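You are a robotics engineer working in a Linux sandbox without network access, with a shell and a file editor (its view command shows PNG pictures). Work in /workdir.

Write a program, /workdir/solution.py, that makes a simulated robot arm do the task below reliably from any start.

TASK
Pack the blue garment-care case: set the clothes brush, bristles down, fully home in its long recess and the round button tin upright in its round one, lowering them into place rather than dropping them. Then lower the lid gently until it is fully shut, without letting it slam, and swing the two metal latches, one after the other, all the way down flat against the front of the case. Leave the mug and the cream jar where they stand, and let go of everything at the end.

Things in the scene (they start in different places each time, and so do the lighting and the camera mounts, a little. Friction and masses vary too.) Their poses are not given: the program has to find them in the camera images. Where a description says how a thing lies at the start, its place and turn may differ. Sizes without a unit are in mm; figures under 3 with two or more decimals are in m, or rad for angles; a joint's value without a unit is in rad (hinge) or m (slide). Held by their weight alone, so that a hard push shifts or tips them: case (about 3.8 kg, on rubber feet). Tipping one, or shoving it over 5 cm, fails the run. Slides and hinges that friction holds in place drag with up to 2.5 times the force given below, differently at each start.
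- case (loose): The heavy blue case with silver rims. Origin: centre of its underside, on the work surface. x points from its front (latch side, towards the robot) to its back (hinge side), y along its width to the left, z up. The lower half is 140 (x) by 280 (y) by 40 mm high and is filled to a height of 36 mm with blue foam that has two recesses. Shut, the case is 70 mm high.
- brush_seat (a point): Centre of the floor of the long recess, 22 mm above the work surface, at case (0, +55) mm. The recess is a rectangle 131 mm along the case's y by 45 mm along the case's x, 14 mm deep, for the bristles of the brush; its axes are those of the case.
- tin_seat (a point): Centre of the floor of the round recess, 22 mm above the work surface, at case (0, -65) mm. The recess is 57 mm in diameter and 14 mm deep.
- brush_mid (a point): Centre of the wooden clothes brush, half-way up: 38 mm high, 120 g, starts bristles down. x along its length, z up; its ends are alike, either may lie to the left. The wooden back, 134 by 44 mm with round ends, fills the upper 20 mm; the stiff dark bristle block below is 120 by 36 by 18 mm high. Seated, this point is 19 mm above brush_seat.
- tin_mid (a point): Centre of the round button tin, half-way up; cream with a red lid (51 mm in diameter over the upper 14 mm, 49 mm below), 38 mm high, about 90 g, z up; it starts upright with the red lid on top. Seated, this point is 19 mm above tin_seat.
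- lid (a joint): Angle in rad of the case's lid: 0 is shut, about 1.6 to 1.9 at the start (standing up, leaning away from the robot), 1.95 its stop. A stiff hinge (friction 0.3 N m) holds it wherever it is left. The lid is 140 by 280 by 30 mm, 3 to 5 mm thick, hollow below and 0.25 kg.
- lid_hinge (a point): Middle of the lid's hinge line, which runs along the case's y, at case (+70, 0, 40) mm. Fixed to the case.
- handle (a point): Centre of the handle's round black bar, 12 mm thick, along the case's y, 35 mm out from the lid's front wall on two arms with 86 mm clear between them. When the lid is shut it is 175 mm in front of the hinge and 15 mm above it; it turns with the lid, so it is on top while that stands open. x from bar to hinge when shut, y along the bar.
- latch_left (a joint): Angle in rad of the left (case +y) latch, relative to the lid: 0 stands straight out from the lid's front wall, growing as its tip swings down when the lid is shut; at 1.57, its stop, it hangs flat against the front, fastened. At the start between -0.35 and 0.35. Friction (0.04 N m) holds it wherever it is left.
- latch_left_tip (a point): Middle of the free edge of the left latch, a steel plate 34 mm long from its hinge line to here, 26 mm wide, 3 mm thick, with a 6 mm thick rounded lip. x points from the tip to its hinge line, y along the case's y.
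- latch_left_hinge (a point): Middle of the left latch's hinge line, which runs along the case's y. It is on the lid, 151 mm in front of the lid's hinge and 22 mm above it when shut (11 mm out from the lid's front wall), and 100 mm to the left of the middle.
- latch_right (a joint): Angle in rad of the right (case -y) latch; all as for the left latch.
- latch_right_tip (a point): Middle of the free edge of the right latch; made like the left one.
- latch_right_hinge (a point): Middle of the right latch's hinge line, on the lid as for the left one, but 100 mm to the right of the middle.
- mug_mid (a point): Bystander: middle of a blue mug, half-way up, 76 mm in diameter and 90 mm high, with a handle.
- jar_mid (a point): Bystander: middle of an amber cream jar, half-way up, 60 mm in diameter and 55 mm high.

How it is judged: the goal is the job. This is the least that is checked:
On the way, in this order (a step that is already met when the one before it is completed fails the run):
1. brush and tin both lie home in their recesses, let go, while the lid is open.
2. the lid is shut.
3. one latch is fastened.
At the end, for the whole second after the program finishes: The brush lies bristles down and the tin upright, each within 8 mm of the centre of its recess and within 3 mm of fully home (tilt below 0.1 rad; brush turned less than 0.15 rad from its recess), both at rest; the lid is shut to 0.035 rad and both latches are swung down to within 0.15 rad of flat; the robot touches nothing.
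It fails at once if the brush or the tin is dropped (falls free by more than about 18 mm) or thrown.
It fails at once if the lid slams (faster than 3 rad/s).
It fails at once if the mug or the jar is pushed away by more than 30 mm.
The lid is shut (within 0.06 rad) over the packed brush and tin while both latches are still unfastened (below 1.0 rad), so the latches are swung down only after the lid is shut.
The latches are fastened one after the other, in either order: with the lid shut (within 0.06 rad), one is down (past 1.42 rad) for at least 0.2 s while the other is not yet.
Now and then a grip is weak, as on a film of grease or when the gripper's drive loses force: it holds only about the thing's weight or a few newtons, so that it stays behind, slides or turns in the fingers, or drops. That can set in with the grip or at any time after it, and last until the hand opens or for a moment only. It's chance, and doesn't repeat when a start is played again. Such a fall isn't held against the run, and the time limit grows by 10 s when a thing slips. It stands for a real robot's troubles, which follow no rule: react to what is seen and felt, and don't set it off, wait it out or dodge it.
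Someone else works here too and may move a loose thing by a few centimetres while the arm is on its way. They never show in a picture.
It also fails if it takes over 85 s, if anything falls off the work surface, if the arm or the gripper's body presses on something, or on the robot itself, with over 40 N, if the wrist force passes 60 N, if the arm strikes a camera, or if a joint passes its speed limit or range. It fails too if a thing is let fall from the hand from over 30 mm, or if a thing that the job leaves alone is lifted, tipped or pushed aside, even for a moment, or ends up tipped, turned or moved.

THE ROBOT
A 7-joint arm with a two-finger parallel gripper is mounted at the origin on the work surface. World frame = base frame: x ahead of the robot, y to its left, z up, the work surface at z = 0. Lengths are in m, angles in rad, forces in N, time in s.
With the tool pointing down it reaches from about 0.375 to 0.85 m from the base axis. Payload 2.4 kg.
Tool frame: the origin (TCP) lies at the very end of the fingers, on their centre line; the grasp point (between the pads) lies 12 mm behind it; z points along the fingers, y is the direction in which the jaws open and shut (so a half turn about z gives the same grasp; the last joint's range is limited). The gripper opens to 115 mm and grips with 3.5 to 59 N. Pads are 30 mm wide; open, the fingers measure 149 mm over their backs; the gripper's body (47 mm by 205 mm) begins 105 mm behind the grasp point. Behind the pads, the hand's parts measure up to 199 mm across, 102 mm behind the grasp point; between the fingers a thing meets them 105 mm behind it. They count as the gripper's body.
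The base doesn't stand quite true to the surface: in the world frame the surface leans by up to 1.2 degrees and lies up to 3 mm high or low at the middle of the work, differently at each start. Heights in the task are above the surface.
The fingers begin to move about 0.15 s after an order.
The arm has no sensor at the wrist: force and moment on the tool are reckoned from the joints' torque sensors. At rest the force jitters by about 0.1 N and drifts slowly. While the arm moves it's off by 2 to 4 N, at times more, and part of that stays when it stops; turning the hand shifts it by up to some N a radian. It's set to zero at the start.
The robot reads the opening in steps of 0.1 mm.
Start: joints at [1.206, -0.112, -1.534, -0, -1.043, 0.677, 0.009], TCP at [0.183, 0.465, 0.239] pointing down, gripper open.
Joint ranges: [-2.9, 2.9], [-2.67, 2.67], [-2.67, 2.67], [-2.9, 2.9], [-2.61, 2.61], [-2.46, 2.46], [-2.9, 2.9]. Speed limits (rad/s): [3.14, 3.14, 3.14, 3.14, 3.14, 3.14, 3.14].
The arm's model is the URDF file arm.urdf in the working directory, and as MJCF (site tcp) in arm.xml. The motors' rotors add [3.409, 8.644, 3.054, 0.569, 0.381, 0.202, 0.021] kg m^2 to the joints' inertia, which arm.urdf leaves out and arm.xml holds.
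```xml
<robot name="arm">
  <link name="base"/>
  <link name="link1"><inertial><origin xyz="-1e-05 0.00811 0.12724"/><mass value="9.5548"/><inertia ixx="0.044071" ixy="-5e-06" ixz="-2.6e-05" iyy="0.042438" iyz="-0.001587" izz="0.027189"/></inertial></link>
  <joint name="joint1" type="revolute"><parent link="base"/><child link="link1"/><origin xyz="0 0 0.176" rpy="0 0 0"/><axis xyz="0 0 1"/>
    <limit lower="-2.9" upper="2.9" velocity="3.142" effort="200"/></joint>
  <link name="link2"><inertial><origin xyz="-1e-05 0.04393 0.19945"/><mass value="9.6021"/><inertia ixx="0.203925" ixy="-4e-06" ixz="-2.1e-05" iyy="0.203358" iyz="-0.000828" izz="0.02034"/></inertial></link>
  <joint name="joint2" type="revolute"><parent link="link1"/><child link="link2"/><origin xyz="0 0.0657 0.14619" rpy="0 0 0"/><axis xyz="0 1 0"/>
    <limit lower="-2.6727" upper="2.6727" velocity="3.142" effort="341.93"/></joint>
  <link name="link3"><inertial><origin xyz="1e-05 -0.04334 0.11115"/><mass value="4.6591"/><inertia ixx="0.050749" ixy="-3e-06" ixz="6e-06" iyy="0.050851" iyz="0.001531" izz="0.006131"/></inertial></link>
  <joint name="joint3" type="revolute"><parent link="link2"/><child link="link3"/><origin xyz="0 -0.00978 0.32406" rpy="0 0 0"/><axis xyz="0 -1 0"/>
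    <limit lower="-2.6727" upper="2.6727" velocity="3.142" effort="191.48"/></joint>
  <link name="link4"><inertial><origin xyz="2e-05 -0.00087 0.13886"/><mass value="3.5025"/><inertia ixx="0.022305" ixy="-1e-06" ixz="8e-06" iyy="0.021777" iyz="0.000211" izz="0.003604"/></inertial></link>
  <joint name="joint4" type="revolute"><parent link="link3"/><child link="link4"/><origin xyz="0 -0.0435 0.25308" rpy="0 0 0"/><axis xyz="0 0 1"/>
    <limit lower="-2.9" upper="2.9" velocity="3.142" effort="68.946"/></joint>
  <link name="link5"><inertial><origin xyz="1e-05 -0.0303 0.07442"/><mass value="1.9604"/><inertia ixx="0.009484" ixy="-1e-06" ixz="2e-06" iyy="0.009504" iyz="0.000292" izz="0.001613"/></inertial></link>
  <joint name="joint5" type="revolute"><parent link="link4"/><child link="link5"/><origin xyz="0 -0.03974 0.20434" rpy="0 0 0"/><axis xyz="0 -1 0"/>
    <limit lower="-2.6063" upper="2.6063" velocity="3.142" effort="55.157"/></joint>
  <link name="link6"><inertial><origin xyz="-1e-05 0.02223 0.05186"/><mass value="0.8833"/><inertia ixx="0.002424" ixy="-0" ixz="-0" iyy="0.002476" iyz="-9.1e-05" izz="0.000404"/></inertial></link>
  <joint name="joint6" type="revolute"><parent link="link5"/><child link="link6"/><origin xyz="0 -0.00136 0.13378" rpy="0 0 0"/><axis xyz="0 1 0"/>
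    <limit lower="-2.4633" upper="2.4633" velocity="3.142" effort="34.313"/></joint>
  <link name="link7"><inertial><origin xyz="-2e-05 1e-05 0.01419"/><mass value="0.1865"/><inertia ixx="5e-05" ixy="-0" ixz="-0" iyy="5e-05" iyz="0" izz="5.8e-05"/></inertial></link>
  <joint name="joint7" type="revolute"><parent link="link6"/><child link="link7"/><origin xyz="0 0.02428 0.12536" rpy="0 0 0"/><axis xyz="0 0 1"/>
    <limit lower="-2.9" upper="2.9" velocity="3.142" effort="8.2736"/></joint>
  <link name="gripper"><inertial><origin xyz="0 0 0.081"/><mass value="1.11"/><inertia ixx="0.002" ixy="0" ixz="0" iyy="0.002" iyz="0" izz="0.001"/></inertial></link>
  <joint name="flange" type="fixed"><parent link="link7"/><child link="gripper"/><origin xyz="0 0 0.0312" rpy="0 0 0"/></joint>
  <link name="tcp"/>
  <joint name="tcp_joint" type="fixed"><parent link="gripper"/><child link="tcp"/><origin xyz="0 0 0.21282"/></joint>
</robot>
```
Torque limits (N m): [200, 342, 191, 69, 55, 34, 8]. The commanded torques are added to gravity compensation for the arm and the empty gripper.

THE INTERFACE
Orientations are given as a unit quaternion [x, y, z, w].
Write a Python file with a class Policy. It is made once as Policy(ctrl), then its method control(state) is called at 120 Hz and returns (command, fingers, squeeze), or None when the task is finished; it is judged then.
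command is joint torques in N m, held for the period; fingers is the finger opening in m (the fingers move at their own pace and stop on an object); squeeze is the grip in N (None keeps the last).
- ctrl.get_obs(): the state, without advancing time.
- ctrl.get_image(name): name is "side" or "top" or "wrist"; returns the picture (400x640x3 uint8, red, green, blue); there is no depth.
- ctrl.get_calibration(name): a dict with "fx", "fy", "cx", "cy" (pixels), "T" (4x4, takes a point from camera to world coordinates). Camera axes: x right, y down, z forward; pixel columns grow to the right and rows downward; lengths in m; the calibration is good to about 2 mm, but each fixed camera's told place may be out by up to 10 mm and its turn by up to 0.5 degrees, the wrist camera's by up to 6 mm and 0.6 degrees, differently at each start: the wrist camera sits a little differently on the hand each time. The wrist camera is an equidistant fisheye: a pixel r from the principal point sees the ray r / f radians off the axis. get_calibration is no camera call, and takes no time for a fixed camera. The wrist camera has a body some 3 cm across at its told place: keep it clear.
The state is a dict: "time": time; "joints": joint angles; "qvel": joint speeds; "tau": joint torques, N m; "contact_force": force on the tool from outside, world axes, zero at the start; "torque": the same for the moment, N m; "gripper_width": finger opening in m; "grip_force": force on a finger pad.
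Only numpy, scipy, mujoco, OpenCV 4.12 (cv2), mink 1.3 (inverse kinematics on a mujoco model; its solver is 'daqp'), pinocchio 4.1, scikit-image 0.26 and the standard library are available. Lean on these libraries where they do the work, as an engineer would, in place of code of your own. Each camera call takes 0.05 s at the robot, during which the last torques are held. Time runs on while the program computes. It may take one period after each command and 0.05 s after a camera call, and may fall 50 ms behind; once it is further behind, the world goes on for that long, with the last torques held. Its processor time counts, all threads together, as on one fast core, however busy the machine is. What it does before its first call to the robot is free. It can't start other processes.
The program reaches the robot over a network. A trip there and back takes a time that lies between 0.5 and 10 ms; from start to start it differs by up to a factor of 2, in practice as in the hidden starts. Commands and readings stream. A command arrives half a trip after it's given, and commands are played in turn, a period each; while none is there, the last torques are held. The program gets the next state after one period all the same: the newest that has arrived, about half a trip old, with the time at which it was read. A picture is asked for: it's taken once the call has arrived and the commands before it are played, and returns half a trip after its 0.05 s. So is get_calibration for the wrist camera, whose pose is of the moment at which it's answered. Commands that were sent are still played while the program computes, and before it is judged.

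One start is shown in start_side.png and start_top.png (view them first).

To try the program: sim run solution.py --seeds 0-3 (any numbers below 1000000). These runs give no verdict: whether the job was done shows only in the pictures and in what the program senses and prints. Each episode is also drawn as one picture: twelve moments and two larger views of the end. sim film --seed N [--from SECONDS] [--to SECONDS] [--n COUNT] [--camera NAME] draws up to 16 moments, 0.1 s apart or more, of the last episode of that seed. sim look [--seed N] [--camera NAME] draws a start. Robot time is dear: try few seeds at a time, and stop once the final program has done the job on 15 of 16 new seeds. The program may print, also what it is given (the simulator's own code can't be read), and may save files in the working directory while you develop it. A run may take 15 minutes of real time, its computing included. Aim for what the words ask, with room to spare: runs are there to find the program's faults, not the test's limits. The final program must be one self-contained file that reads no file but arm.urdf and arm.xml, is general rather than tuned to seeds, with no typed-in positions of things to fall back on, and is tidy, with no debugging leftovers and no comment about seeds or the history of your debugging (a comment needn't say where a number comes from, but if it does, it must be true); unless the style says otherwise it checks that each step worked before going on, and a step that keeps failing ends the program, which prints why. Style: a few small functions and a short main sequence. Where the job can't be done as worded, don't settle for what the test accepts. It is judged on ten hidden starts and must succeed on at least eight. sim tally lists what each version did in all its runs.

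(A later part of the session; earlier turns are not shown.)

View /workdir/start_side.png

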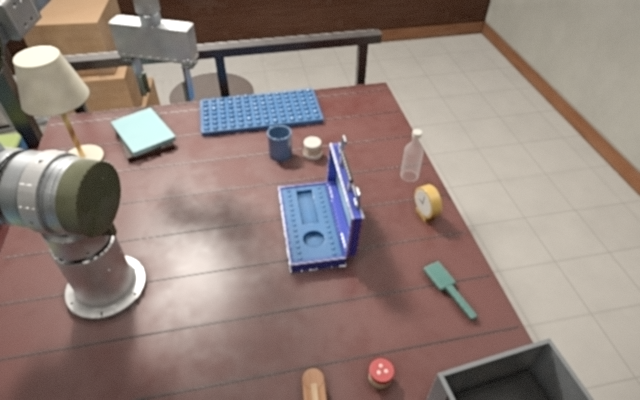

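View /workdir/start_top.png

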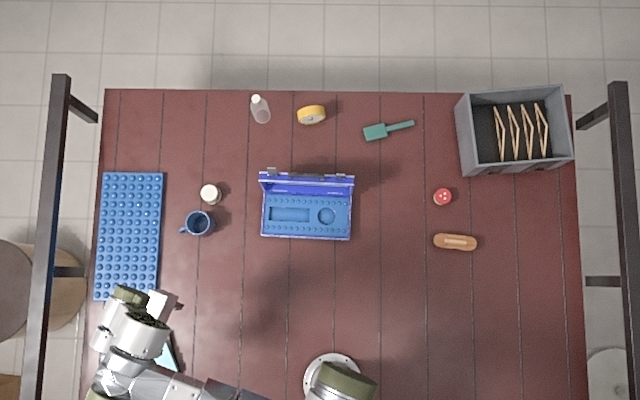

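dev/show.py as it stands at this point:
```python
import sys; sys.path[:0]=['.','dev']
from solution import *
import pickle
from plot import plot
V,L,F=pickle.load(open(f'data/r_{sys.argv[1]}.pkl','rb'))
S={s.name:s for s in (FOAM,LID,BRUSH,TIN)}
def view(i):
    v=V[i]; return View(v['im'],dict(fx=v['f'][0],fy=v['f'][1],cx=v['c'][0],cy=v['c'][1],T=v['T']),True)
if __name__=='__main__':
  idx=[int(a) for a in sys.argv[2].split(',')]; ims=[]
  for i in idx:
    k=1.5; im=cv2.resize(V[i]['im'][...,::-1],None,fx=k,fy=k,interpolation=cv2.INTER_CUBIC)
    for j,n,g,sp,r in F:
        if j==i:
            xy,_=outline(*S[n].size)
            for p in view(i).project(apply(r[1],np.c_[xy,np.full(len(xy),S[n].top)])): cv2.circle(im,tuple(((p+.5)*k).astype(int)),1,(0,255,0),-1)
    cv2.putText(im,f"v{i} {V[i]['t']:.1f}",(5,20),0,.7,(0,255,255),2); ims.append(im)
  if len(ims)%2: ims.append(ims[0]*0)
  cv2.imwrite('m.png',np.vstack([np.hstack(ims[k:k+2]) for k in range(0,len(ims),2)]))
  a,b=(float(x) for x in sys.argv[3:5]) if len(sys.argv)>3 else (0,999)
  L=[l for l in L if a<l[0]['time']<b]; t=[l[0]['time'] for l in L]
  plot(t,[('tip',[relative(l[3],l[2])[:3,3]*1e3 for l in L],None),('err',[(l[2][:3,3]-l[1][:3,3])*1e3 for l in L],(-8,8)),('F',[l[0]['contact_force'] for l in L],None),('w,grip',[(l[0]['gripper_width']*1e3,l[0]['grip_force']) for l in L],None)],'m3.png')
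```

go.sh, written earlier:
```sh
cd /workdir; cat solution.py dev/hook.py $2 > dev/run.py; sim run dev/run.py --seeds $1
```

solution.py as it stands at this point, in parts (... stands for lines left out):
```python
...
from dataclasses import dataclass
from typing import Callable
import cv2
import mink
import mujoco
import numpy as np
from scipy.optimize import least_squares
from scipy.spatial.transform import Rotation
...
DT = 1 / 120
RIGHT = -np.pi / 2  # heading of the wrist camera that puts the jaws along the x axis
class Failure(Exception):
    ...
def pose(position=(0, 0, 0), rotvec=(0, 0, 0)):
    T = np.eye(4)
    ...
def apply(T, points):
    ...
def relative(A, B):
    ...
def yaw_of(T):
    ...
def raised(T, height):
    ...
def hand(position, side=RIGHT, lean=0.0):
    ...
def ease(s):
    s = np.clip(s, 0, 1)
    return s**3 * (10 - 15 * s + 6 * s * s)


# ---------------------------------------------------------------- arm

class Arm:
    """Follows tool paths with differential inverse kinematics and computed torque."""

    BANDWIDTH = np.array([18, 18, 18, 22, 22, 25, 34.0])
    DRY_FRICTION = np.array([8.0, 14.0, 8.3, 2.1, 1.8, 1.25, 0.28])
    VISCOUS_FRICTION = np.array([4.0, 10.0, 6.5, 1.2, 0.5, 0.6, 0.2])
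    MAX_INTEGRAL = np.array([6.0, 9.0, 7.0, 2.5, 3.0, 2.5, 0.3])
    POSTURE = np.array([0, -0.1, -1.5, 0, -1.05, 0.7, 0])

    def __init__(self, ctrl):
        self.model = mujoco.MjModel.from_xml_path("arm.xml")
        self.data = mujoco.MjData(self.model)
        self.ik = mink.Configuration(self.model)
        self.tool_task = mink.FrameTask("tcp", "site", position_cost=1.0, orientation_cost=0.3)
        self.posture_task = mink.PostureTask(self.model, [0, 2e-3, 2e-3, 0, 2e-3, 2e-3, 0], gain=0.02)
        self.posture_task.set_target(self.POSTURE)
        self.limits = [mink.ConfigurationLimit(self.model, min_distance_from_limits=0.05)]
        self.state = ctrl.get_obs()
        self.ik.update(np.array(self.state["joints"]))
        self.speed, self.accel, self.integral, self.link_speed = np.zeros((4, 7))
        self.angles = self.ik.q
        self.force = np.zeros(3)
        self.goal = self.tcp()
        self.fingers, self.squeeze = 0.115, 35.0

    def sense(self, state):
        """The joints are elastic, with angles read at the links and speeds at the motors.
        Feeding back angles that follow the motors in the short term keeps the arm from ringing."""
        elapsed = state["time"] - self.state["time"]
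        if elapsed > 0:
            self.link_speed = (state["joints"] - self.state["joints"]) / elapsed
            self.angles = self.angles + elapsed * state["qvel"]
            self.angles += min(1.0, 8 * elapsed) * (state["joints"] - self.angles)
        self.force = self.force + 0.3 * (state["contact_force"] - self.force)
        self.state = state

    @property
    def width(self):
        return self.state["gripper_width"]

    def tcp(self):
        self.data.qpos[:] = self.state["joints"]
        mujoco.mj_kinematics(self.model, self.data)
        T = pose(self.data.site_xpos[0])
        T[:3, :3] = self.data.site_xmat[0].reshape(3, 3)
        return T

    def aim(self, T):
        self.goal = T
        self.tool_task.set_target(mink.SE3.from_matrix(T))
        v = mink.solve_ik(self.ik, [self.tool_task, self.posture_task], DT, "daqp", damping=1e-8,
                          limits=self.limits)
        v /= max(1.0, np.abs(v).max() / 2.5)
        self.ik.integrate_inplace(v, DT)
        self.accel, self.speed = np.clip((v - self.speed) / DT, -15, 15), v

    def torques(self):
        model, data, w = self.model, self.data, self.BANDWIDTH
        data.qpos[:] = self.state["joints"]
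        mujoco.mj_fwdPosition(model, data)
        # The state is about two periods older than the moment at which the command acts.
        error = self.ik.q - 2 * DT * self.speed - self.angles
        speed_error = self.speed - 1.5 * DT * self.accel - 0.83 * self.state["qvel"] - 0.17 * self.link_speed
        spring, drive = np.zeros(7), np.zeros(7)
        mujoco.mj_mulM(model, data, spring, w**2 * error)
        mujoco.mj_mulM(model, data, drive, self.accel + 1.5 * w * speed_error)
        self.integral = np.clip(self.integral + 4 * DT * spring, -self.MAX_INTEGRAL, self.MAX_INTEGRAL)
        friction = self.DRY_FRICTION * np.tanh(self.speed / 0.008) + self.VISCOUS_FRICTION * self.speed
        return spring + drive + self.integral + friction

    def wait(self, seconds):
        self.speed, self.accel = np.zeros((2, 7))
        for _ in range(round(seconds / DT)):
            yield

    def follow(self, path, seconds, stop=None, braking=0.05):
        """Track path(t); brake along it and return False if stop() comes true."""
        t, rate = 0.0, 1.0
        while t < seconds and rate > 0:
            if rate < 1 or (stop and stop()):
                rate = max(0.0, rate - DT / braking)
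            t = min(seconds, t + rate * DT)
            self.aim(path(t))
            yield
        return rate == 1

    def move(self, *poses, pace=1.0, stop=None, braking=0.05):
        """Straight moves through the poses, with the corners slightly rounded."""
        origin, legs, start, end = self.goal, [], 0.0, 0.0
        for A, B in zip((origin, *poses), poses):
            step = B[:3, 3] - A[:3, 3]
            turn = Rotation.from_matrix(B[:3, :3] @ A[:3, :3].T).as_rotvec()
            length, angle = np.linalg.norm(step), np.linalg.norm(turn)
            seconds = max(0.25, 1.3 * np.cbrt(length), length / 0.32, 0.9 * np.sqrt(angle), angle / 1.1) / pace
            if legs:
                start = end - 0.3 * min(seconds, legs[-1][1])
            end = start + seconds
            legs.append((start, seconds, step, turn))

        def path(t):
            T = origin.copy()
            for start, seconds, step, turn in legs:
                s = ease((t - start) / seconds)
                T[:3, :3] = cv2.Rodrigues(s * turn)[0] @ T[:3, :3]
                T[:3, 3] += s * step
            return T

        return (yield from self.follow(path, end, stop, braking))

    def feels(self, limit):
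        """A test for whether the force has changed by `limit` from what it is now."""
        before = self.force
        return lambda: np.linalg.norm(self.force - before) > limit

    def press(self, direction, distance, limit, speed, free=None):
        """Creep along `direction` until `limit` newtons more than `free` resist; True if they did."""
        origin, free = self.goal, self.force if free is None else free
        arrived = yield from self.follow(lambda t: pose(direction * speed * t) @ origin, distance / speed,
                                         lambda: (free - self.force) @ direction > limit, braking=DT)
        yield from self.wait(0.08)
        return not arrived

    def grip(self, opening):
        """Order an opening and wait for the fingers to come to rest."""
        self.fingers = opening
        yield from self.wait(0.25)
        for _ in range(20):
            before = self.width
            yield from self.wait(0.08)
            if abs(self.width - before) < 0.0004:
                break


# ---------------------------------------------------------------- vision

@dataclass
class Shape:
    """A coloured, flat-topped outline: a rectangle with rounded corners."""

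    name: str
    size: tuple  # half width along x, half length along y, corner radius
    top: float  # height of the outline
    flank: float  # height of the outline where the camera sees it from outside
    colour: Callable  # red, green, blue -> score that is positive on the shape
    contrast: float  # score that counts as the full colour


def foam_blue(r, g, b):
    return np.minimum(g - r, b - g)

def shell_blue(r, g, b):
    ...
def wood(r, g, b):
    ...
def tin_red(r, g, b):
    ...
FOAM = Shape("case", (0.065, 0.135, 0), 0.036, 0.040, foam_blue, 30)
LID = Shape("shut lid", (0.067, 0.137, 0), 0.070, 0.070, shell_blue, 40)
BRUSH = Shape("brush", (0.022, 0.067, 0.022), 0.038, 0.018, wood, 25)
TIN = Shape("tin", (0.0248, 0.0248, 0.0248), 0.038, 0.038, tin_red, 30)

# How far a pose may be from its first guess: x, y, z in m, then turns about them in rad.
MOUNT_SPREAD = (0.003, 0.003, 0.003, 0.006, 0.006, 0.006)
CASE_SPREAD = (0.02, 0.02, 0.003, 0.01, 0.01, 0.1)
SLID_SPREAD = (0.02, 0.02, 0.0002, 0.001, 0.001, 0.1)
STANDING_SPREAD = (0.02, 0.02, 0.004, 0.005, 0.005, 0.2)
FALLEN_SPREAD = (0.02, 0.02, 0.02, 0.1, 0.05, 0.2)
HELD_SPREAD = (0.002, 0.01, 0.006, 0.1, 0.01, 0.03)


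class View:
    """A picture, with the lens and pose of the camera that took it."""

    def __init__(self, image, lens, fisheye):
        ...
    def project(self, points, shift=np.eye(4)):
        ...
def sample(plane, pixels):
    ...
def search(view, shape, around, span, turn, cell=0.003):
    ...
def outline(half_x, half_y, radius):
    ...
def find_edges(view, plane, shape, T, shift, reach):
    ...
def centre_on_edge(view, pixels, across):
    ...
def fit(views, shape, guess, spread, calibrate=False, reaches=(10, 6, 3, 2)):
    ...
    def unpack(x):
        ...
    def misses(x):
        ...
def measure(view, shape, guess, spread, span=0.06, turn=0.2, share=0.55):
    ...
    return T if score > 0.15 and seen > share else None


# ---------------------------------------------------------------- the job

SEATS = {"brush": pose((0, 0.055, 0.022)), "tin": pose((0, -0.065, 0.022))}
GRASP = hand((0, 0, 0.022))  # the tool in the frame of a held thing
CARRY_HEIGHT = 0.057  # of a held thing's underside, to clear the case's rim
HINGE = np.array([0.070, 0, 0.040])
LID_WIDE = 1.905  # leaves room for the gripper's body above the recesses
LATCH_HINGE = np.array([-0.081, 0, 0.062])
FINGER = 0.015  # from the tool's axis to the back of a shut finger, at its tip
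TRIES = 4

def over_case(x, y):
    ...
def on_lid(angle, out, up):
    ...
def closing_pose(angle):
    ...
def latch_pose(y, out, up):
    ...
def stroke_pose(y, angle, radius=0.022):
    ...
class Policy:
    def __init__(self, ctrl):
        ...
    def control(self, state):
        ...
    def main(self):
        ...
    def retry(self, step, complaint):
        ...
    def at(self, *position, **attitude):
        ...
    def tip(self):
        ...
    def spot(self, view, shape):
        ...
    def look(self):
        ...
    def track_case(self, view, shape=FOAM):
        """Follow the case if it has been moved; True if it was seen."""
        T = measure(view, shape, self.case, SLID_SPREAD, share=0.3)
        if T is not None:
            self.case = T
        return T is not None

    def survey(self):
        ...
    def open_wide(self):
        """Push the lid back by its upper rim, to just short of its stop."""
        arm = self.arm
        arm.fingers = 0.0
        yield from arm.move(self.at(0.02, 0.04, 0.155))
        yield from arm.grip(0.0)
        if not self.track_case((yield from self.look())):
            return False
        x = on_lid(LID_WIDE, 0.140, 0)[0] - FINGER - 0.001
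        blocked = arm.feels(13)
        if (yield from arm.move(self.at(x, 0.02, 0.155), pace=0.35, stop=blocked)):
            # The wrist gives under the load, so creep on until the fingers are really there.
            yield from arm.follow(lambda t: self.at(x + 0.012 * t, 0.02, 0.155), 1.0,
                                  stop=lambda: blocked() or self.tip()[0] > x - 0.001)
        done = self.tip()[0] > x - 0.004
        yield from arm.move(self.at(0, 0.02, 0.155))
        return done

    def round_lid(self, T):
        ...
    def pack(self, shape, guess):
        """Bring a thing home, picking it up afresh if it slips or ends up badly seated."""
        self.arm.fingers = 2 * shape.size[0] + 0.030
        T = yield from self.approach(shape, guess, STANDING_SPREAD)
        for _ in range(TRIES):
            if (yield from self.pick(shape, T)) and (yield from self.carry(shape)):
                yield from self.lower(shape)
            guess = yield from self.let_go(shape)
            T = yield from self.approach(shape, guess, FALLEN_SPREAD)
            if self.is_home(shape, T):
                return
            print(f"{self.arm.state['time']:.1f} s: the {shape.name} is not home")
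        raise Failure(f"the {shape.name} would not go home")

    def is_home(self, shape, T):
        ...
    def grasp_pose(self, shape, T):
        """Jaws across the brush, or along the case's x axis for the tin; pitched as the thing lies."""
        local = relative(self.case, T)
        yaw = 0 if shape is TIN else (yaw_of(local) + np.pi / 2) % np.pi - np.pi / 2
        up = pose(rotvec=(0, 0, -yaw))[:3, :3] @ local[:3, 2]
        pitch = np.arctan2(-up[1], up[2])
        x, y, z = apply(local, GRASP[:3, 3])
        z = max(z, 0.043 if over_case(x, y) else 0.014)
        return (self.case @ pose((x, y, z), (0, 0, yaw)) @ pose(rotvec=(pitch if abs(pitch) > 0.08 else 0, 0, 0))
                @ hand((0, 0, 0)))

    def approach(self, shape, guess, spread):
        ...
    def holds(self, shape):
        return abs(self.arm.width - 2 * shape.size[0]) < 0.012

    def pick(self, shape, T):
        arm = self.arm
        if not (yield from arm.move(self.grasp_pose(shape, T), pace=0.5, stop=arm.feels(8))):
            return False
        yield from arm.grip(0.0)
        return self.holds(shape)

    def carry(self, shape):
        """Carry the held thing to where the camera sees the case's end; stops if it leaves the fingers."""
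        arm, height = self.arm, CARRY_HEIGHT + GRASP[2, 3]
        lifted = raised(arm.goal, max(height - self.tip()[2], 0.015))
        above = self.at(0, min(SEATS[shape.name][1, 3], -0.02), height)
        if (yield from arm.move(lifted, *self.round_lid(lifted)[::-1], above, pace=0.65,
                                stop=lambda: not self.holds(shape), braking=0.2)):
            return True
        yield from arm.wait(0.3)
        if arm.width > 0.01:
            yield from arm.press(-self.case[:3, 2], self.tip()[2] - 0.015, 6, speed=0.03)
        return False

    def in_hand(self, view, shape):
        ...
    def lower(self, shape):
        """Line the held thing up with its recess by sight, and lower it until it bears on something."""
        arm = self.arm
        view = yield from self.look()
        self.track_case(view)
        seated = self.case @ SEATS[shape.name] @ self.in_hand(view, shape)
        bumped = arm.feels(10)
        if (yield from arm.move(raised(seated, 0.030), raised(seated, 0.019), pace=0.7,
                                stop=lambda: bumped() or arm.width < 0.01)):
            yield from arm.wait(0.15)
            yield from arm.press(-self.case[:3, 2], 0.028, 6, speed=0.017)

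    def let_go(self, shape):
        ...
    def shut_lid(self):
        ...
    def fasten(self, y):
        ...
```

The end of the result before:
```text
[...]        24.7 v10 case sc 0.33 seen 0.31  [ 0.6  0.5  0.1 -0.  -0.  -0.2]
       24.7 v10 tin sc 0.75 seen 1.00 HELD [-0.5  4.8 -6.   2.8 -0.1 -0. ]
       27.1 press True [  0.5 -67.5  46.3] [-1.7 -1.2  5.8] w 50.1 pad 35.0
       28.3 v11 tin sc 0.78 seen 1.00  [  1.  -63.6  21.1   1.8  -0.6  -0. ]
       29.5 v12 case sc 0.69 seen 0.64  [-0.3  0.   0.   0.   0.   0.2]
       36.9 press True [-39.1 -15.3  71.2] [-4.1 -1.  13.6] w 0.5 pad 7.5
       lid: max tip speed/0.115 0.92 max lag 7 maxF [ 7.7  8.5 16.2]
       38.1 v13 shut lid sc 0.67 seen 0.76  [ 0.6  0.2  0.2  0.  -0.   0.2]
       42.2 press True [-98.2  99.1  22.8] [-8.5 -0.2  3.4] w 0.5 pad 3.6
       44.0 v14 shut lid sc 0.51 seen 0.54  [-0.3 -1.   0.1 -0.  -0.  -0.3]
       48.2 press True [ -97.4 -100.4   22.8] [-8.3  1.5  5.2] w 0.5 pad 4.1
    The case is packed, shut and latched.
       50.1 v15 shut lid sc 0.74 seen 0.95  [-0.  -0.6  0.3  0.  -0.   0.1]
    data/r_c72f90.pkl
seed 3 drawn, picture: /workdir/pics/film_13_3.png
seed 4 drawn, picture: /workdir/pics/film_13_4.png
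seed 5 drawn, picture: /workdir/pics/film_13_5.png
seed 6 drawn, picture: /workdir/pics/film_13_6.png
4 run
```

```bash
cd /workdir; python dev/show.py c72f90 6,7,10,11 11 29
```

View /workdir/m.png

View /workdir/m3.png

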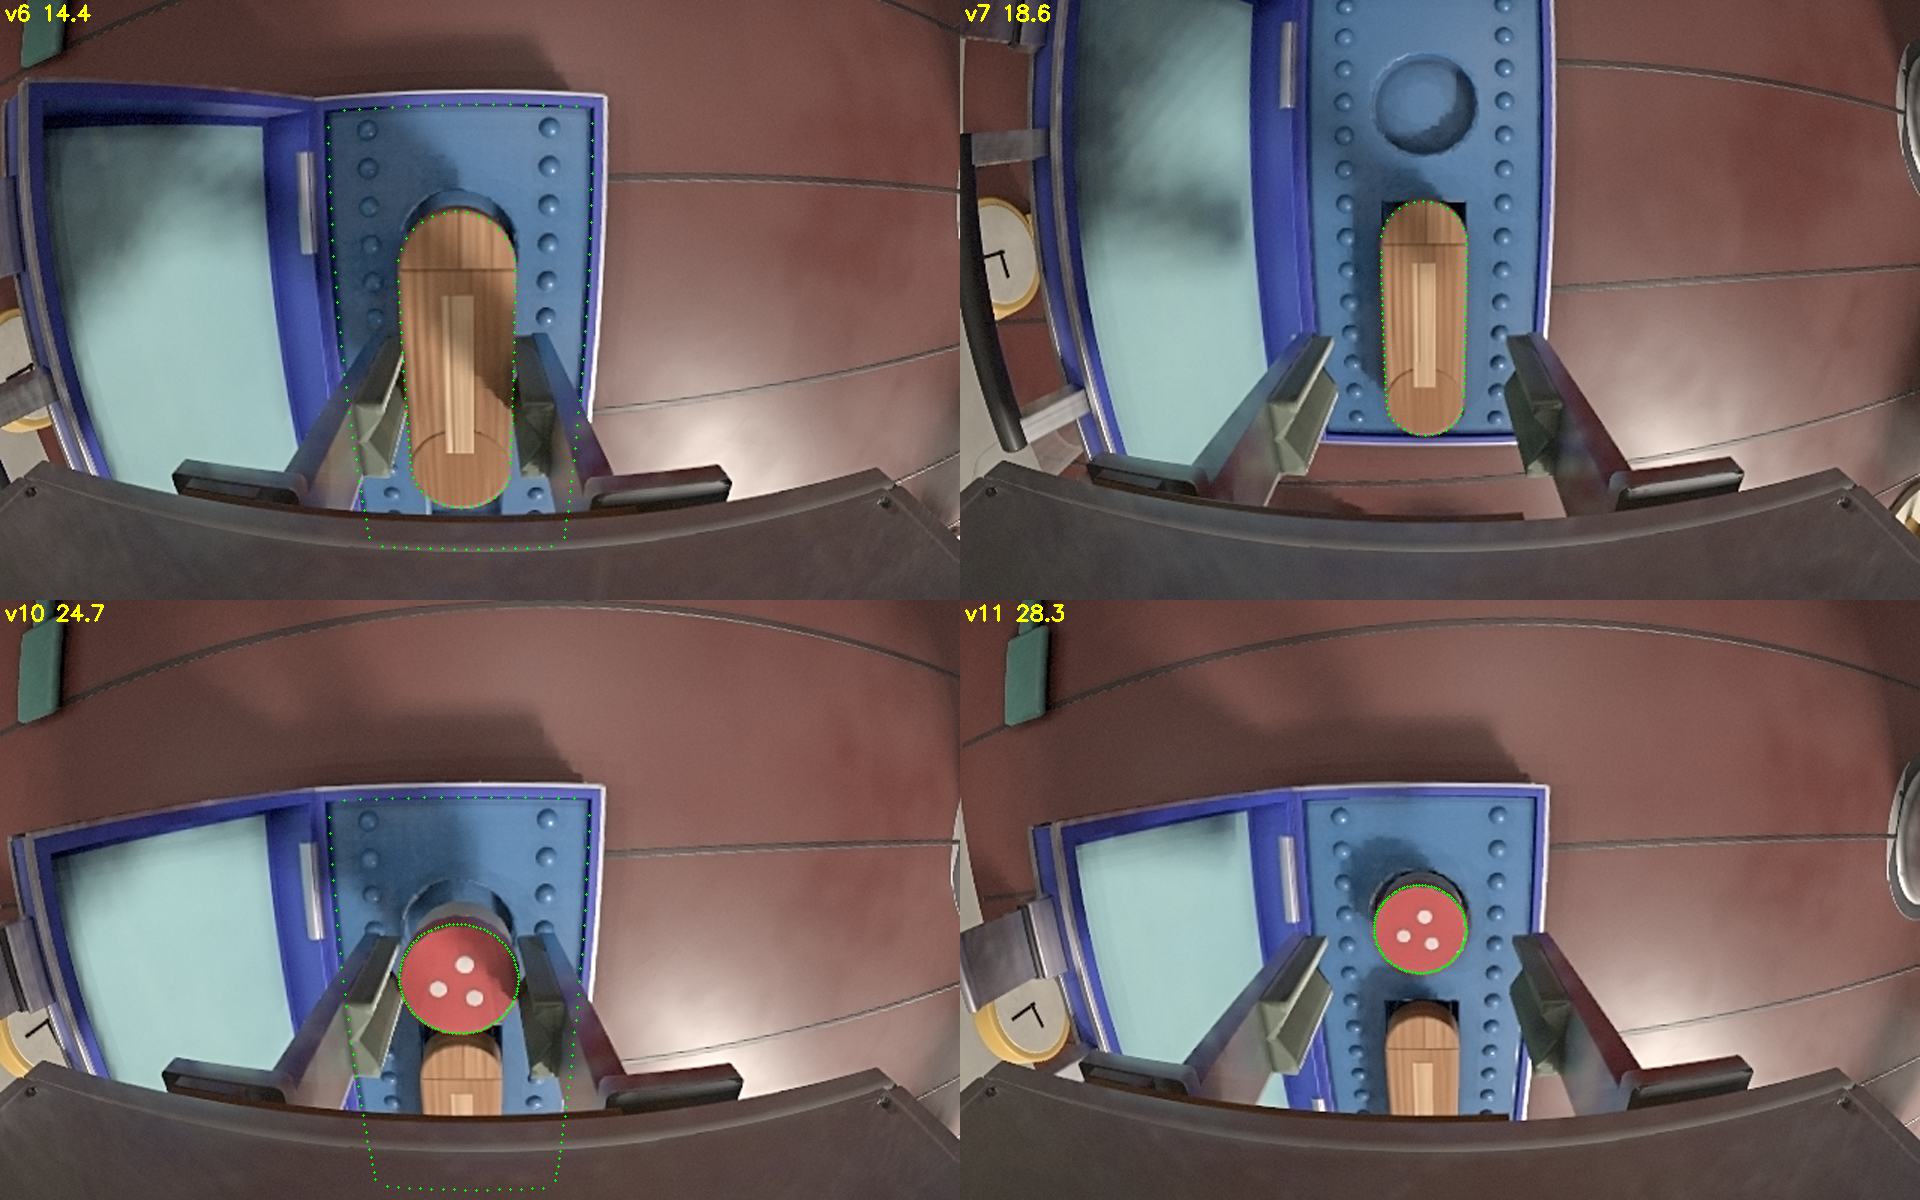

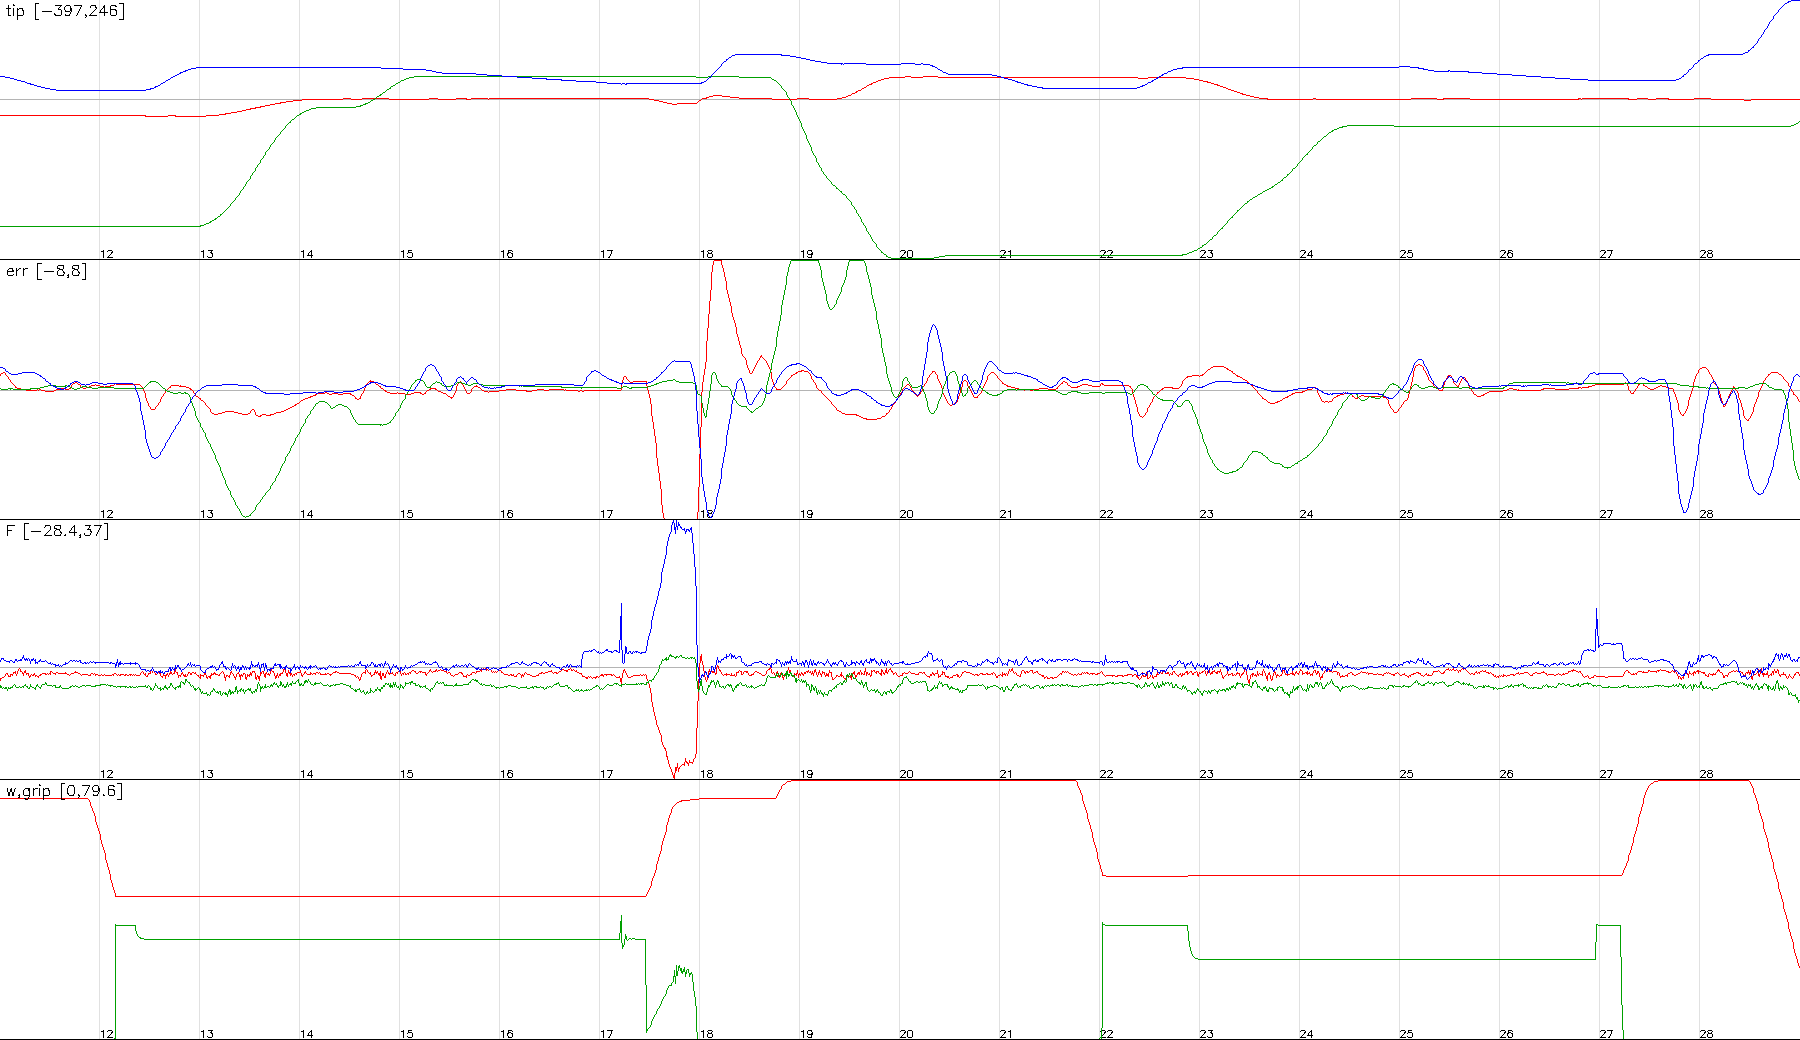

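```bash
cd /workdir; python - <<'E'
s=open('solution.py').read()
def rep(a,b):
    global s
    assert s.count(a)==1,a
    s=s.replace(a,b)
rep("STANDING_SPREAD = (0.02, 0.02, 0.004, 0.005, 0.005, 0.2)\n","")
rep("SLID_SPREAD = (0.02, 0.02, 0.0002, 0.001, 0.001, 0.1)","SLID_SPREAD = (0.02, 0.02, 0.0002, 0.001, 0.001, 0.2)")
rep("self.approach(shape, guess, STANDING_SPREAD)","self.approach(shape, self.resting(guess), SLID_SPREAD)")
rep("""        arm = self.arm
        local = relative(self.case, arm.tcp() @ np.linalg.inv(GRASP))
        x, y = local[:2, 3]
        yield from arm.grip(2 * shape.size[0] + 0.030)
        return self.case @ pose((x, y, 0.024 if over_case(x, y) else 0), (0, 0, yaw_of(local)))
""","""        guess = self.resting(self.arm.tcp() @ np.linalg.inv(GRASP))
        yield from self.arm.grip(shape.width + GAPE)
        return guess
""")
rep("    def spot(",'''    def resting(self, T):
        """The pose T set down level: on the work surface, or at the recesses' depth in the case."""
        local = relative(self.case, T)
        x, y = local[:2, 3]
        return self.case @ pose((x, y, 0.024 if over_case(x, y) else 0), (0, 0, yaw_of(local)))

    def spot(''')
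rep("self.arm.fingers = 2 * shape.size[0] + 0.030","self.arm.fingers = shape.width + GAPE")
rep("self.arm.width - 2 * shape.size[0]","self.arm.width - shape.width")
rep("# score that counts as the full colour\n","# score that counts as the full colour\n\n    @property\n    def width(self):\n        return 2 * self.size[0]\n")
rep("CARRY_HEIGHT =","GAPE = 0.030  # by which the open fingers are wider than a thing\nLOWEST_TIP = 0.041  # keeps the fingertips off the foam, where they would jam as they open\nCARRY_HEIGHT =")
rep("max(z, 0.043 if","max(z, LOWEST_TIP if")
rep("arm.press(-self.case[:3, 2], 0.028, 6, speed=0.017)","arm.press(-self.case[:3, 2], min(0.028, self.tip()[2] - LOWEST_TIP), 6, speed=0.017)")
rep("""self.tip()[2] - 0.015, 6, speed=0.03)
""","""self.tip()[2] - 0.015, 6, speed=0.03)
            yield from arm.move(raised(arm.goal, 0.004))
""")
rep("share=0.3)","share=0.25)")
open('solution.py','w').write(s)
E
bash dev/go.sh 7-14 > log1.txt; grep -v -E "case sc|shut lid sc|drawn" log1.txt
```

```text
seed 7: ran (52.22 s, 0.33 s of it while the program computed)
  peaks (forces smoothed over 0.04 s; joint_speed as a share of its limit): {'wrist_N': 14.57, 'joint_speed': 0.75}
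  printed:
       10.3 v4 brush sc 0.67 seen 1.00  [  99.7 -428.3    0.    -0.    -0.     9.5]
       10.9 v5 brush sc 0.70 seen 1.00  [  99.3 -427.9   -0.    -0.    -0.     9.5]
       15.1 v6 brush sc 0.85 seen 0.95 HELD [ 0.4  1.3 -1.7  0.1 -0.1  0.2]
       17.7 press True [-0.1 54.  44.5] [-0.7 -0.2  6.9] w 43.8 pad 35.0
       19.0 v7 brush sc 0.89 seen 1.00  [ 0.8 55.6 21.4  1.1 -0.3  0.1]
       20.8 v8 tin sc 0.80 seen 1.00  [ -25.8 -442.4    0.     0.    -0.     8. ]
       21.4 v9 tin sc 0.80 seen 0.99  [ -26.6 -442.7    0.1    0.    -0.     8. ]
       25.3 v10 tin sc 0.80 seen 1.00 HELD [ 0.7  5.3 -5.2  3.8 -0.2 -0.1]
       27.6 press True [ -0.5 -68.8  46.5] [-0.3 -1.1  7.2] w 49.9 pad 35.0
       28.9 v11 tin sc 0.78 seen 1.00  [  1.2 -64.9  19.4   1.8  -1.1   0.1]
       37.5 press True [-38.9 -15.3  70.1] [-3.2 -0.8 13.5] w 0.5 pad 6.8
       lid: max tip speed/0.115 0.82 max lag 7 maxF [ 6.1  5.3 15.7]
       42.8 press True [-98.7  99.3  22.7] [-8.5  2.4 -1.3] w 0.5 pad 4.0
       48.8 press True [ -98.4 -101.    22.6] [-8.1  4.4  2.4] w 0.5 pad 4.4
    The case is packed, shut and latched.
    data/r_132b2a.pkl
seed 8: ran (52.61 s, 0.33 s of it while the program computed)
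  peaks (forces smoothed over 0.04 s; joint_speed as a share of its limit): {'wrist_N': 16.31, 'joint_speed': 0.71}; upsets: ['brush was moved 16 mm at 9.8 s']
  printed:
       10.5 v4 brush sc 0.68 seen 0.93  [-189.7 -387.8   -0.    -0.    -0.   -14.1]
       11.1 v5 brush sc 0.68 seen 1.00  [-190.5 -388.2   -0.    -0.    -0.   -14.3]
       15.3 v6 brush sc 0.90 seen 0.97 HELD [ 0.6 -0.1 -1.1 -0.1  0.  -0.1]
       17.9 press True [-0.6 55.2 43.7] [-1.5 -1.1  7.2] w 43.8 pad 35.0
       19.2 v7 brush sc 0.90 seen 1.00  [ 0.8 55.3 20.6  1.2 -0.2 -0.1]
       21.2 v8 tin sc 0.71 seen 1.00  [ -15.2 -498.6    0.1    0.    -0.    -7.9]
       21.8 v9 tin sc 0.71 seen 0.93  [ -15.6 -498.3    0.2    0.    -0.    -7.9]
       26.0 v10 tin sc 0.50 seen 0.72 HELD [ 0.6  2.3 -1.3  1.5 -0.1 -0. ]
       28.2 press True [ -0.5 -65.9  44.3] [-0.5 -0.7  6.9] w 49.9 pad 35.0
       29.4 v11 tin sc 0.66 seen 0.99  [  1.3 -63.7  20.5   1.   -1.1  -0.1]
       37.9 press True [-42.  -15.7  70.8] [-7.4 -0.1 13.4] w 0.5 pad 6.6
       lid: max tip speed/0.115 0.91 max lag 8 maxF [15.  10.2 14.7]
       43.3 press True [-98.5  99.7  22.7] [-8.3 -0.9  4.9] w 0.5 pad 4.3
       49.2 press True [ -98.7 -100.4   22.8] [-8.5 -1.2 -1.9] w 0.5 pad 3.8
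    The case is packed, shut and latched.
    data/r_a99461.pkl
seed 9: ran (55.98 s, 0.46 s of it while the program computed)
  peaks (forces smoothed over 0.04 s; joint_speed as a share of its limit): {'wrist_N': 14.91, 'joint_speed': 0.72}; upsets: ['brush was moved 22 mm at 9.8 s']
  printed:
       10.5 v4 brush sc 0.57 seen 0.84  [-122.1 -343.3    0.     0.     0.    15.6]
       11.1 v5 brush sc 0.57 seen 0.89  [-121.7 -342.7    0.2    0.     0.    15.9]
       14.9 v6 brush sc 0.86 seen 0.86 HELD [-0.2 -0.3  1.5 -1.3 -0.  -0.3]
       17.5 press False [ 0.2 54.6 41.1] [ 1.2 -0.2  2.5] w 43.9 pad 19.8
       18.8 v7 brush sc 0.89 seen 1.00  [ 1.2 53.7 21.2 -0.7 -0.7 -0.1]
       20.3 v8 tin sc 0.74 seen 1.00  [  13.8 -350.3    0.1    0.     0.    -7.7]
       20.9 v9 tin sc 0.70 seen 0.97  [  13.9 -349.7    0.3    0.     0.    -7.6]
       CARRY False min grip 0.0 tip [  13.5 -349.9   60.7]
       24.8 v10 tin sc 0.72 seen 1.00  [  15.1 -349.     3.8    2.2    1.3    0.3]
       25.3 v11 tin sc 0.69 seen 1.00  [  12.9 -347.6    1.8    2.8    2.2    0.3]
    25.3 s: the tin is not home
       29.3 v12 tin sc 0.64 seen 0.96 HELD [-0.6  1.7 -2.1  1.5  0.3  0. ]
       31.5 press True [  0.5 -66.2  44.9] [-1.9  0.5  7.9] w 49.9 pad 35.0
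       32.7 v13 tin sc 0.70 seen 1.00  [  0.4 -65.6  20.4   0.5   1.   -0. ]
       41.2 press True [-41.9 -15.7  71.8] [-4.7 -1.5 13.7] w 0.5 pad 6.6
       lid: max tip speed/0.115 0.98 max lag 8 maxF [ 9.4  3.1 14.6]
       46.5 press True [-98.7  99.5  22.9] [-9.1  1.1  3.8] w 0.5 pad 4.5
       52.4 press True [-99.1 -99.7  22.7] [-8.2 -2.4  3.8] w 0.5 pad 4.1
    The case is packed, shut and latched.
    data/r_591ad3.pkl
seed 10: ran (51.16 s, 0.37 s of it while the program computed)
  peaks (forces smoothed over 0.04 s; joint_speed as a share of its limit): {'wrist_N': 13.48, 'joint_speed': 0.72}
  printed:
       10.5 v4 brush sc 0.58 seen 1.00  [  41.8 -312.4   -0.    -0.    -0.    15.6]
       11.1 v5 brush sc 0.60 seen 0.95  [  41.1 -311.9   -0.1   -0.    -0.    15.6]
       15.1 v6 brush sc 0.91 seen 0.95 HELD [-0.1  0.2 -1.8 -0.8 -0.  -0. ]
       17.4 press True [ 0.1 54.5 49.4] [-1.3  0.6  6.9] w 43.8 pad 35.0
       18.7 v7 brush sc 0.92 seen 1.00  [ 1.  54.5 21.7  0.1 -0.2  0.1]
       20.2 v8 tin sc 0.71 seen 1.00  [ -92.  -369.2    0.1    0.    -0.    10.2]
       20.8 v9 tin sc 0.68 seen 0.93  [ -92.8 -369.3    0.1    0.    -0.    10.3]
       24.5 v10 tin sc 0.62 seen 0.97 HELD [ 0.1  3.8 -3.2  2.1 -0.3 -0.1]
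       26.7 press True [ -0.1 -66.8  44.8] [-0.8  0.4  7.2] w 50.0 pad 35.0
       28.0 v11 tin sc 0.71 seen 1.00  [  0.8 -64.1  20.8   1.8  -0.8  -0.1]
       36.5 press True [-39.  -15.3  71.3] [-3.7 -0.9 13.1] w 0.5 pad 6.4
       lid: max tip speed/0.115 0.77 max lag 6 maxF [ 9.5  4.4 15.7]
       41.8 press True [-98.8  99.7  22.9] [-8.   3.3  2.1] w 0.5 pad 3.8
       47.7 press True [-98.5 -99.9  22.9] [-8.4  1.6  2. ] w 0.5 pad 3.7
    The case is packed, shut and latched.
    data/r_7666c7.pkl
seed 11: ran (51.56 s, 0.32 s of it while the program computed)
  peaks (forces smoothed over 0.04 s; joint_speed as a share of its limit): {'wrist_N': 16.69, 'joint_speed': 0.77}
  printed:
       10.3 v4 brush sc 0.64 seen 1.00  [   2.  -340.9    0.    -0.    -0.    -4.9]
       10.9 v5 brush sc 0.67 seen 1.00  [   1.3 -341.2    0.    -0.    -0.    -5. ]
       14.9 v6 brush sc 0.90 seen 0.99 HELD [ 0.4 -0.9 -0.1  0.3  0.  -0. ]
       17.5 press True [-0.2 56.1 43.3] [-2.4 -0.8  7. ] w 43.8 pad 35.0
       18.8 v7 brush sc 0.91 seen 1.00  [ 0.7 55.9 21.   1.   0.4  0. ]
       20.4 v8 tin sc 0.76 seen 0.89  [ 169.8 -230.5    0.1    0.    -0.    13.7]
       20.9 v9 tin sc 0.77 seen 0.88  [ 169.5 -230.7    0.2    0.    -0.    13.7]
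       25.0 v10 tin sc 0.72 seen 0.92 HELD [ 0.4  1.4 -1.5  0.6 -0.   0. ]
       27.2 press True [ -0.3 -65.5  44.3] [-1.4  0.8  7.3] w 49.9 pad 35.0
       28.4 v11 tin sc 0.76 seen 1.00  [  0.7 -63.   19.9   1.    0.2   0.1]
       36.9 press True [-41.6 -15.9  71.1] [-7.3  1.3 13.3] w 0.5 pad 7.4
       lid: max tip speed/0.115 0.96 max lag 8 maxF [11.   4.5 16.4]
       42.2 press True [-98.9  99.5  22.6] [-7.7  3.6 -1.5] w 0.5 pad 3.8
       48.1 press True [ -98.3 -101.    22.6] [-7.4  4.4  2.8] w 0.5 pad 3.7
    The case is packed, shut and latched.
    data/r_566a7b.pkl
seed 12: ran (51.68 s, 0.3 s of it while the program computed)
  peaks (forces smoothed over 0.04 s; joint_speed as a share of its limit): {'wrist_N': 15.87, 'joint_speed': 0.76}
  printed:
       10.3 v4 brush sc 0.71 seen 1.00  [ 111.5 -310.8    0.1    0.    -0.   -11.5]
       10.9 v5 brush sc 0.72 seen 0.99  [ 110.9 -310.3    0.2    0.    -0.   -11.5]
       15.0 v6 brush sc 0.90 seen 1.00 HELD [ 0.1 -0.4  0.8 -0.6  0.  -0.1]
       17.6 press True [-0.1 55.2 42.6] [-1.6  0.1  7.6] w 43.8 pad 35.0
       18.9 v7 brush sc 0.91 seen 1.00  [ 0.8 55.4 21.6  0.2 -0.4  0.1]
       20.4 v8 tin sc 0.79 seen 0.99  [  11.7 -387.1    0.1    0.    -0.     9.4]
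       21.0 v9 tin sc 0.79 seen 0.92  [  11.  -387.2    0.2    0.    -0.     9.4]
       25.0 v10 tin sc 0.77 seen 1.00 HELD [-0.   2.4 -1.8  3.3  0.1  0. ]
       27.2 press True [  0.  -65.2  44. ] [-0.5  0.3  7. ] w 49.9 pad 35.0
       28.5 v11 tin sc 0.77 seen 1.00  [  0.9 -63.8  20.2   1.1  -0.2  -0. ]
       37.1 press True [-41.2 -15.9  69. ] [-6.3 -0.3 13.1] w 0.5 pad 6.4
       lid: max tip speed/0.115 0.97 max lag 7 maxF [12.5  3.3 15.7]
       42.4 press True [-99.   99.6  23. ] [-7.8  1.6  1.9] w 0.5 pad 3.3
       48.2 press True [ -98.9 -101.    22.6] [-8.3  0.8  2.7] w 0.5 pad 3.7
    The case is packed, shut and latched.
    data/r_b64b8a.pkl
seed 13: ran (51.27 s, 0.33 s of it while the program computed)
  peaks (forces smoothed over 0.04 s; joint_speed as a share of its limit): {'wrist_N': 16.61, 'joint_speed': 0.75}; upsets: ['brush was moved 32 mm at 9.3 s']
  printed:
       10.3 v4 brush sc 0.64 seen 1.00  [  71.1 -358.     0.1    0.    -0.   -20.2]
       10.9 v5 brush sc 0.65 seen 0.96  [  71.6 -357.3    0.1   -0.    -0.   -20.2]
       CARRY True min grip 11.4 tip [ -0.3 -20.3  78.9]
       15.0 v6 brush sc 0.85 seen 0.88 HELD [-0.   1.8 -5.9 -0.8 -0.1 -0.4]
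       17.6 press True [ 0.1 52.7 48.8] [-0.4  0.9  7.3] w 43.8 pad 35.0
       18.9 v7 brush sc 0.91 seen 1.00  [ 1.1 54.3 21.4  0.4 -0.8 -0.3]
       20.4 v8 tin sc 0.75 seen 0.99  [ -84.8 -366.3    0.1    0.     0.     7.1]
       21.0 v9 tin sc 0.69 seen 0.85  [ -85.  -366.3    0.2    0.     0.     7.1]
       24.6 v10 tin sc 0.48 seen 0.71 HELD [-0.4  3.8 -1.6  2.9  0.2  0. ]
       26.9 press True [  0.1 -66.3  44.2] [-2.3  0.2  7.1] w 49.9 pad 35.0
       28.1 v11 tin sc 0.63 seen 0.99  [ -0.1 -64.3  19.6   0.7   1.3   0.2]
       36.7 press True [-39.8 -15.6  70.7] [-4.2 -0.6 13.4] w 0.5 pad 7.7
       lid: max tip speed/0.115 0.92 max lag 7 maxF [15.1  2.9 16. ]
       41.9 press True [-99.4  99.3  22.7] [-8.3  2.4 -1.1] w 0.5 pad 4.0
       47.8 press True [ -98.6 -101.1   22.6] [-8.3  1.2 -0. ] w 0.5 pad 4.0
    The case is packed, shut and latched.
    data/r_abe07c.pkl
seed 14: ran (25.82 s, 0.38 s of it while the program computed)
  peaks (forces smoothed over 0.04 s; joint_speed as a share of its limit): {'wrist_N': 1.96, 'joint_speed': 0.73}
  printed:
    5.3 s: the case could not be measured
    11.6 s: the case could not be measured
    18.0 s: the case could not be measured
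    24.3 s: the case could not be measured
    Gave up at 24.3 s: the case could not be measured
    data/r_0ab22e.pkl
8 run
```

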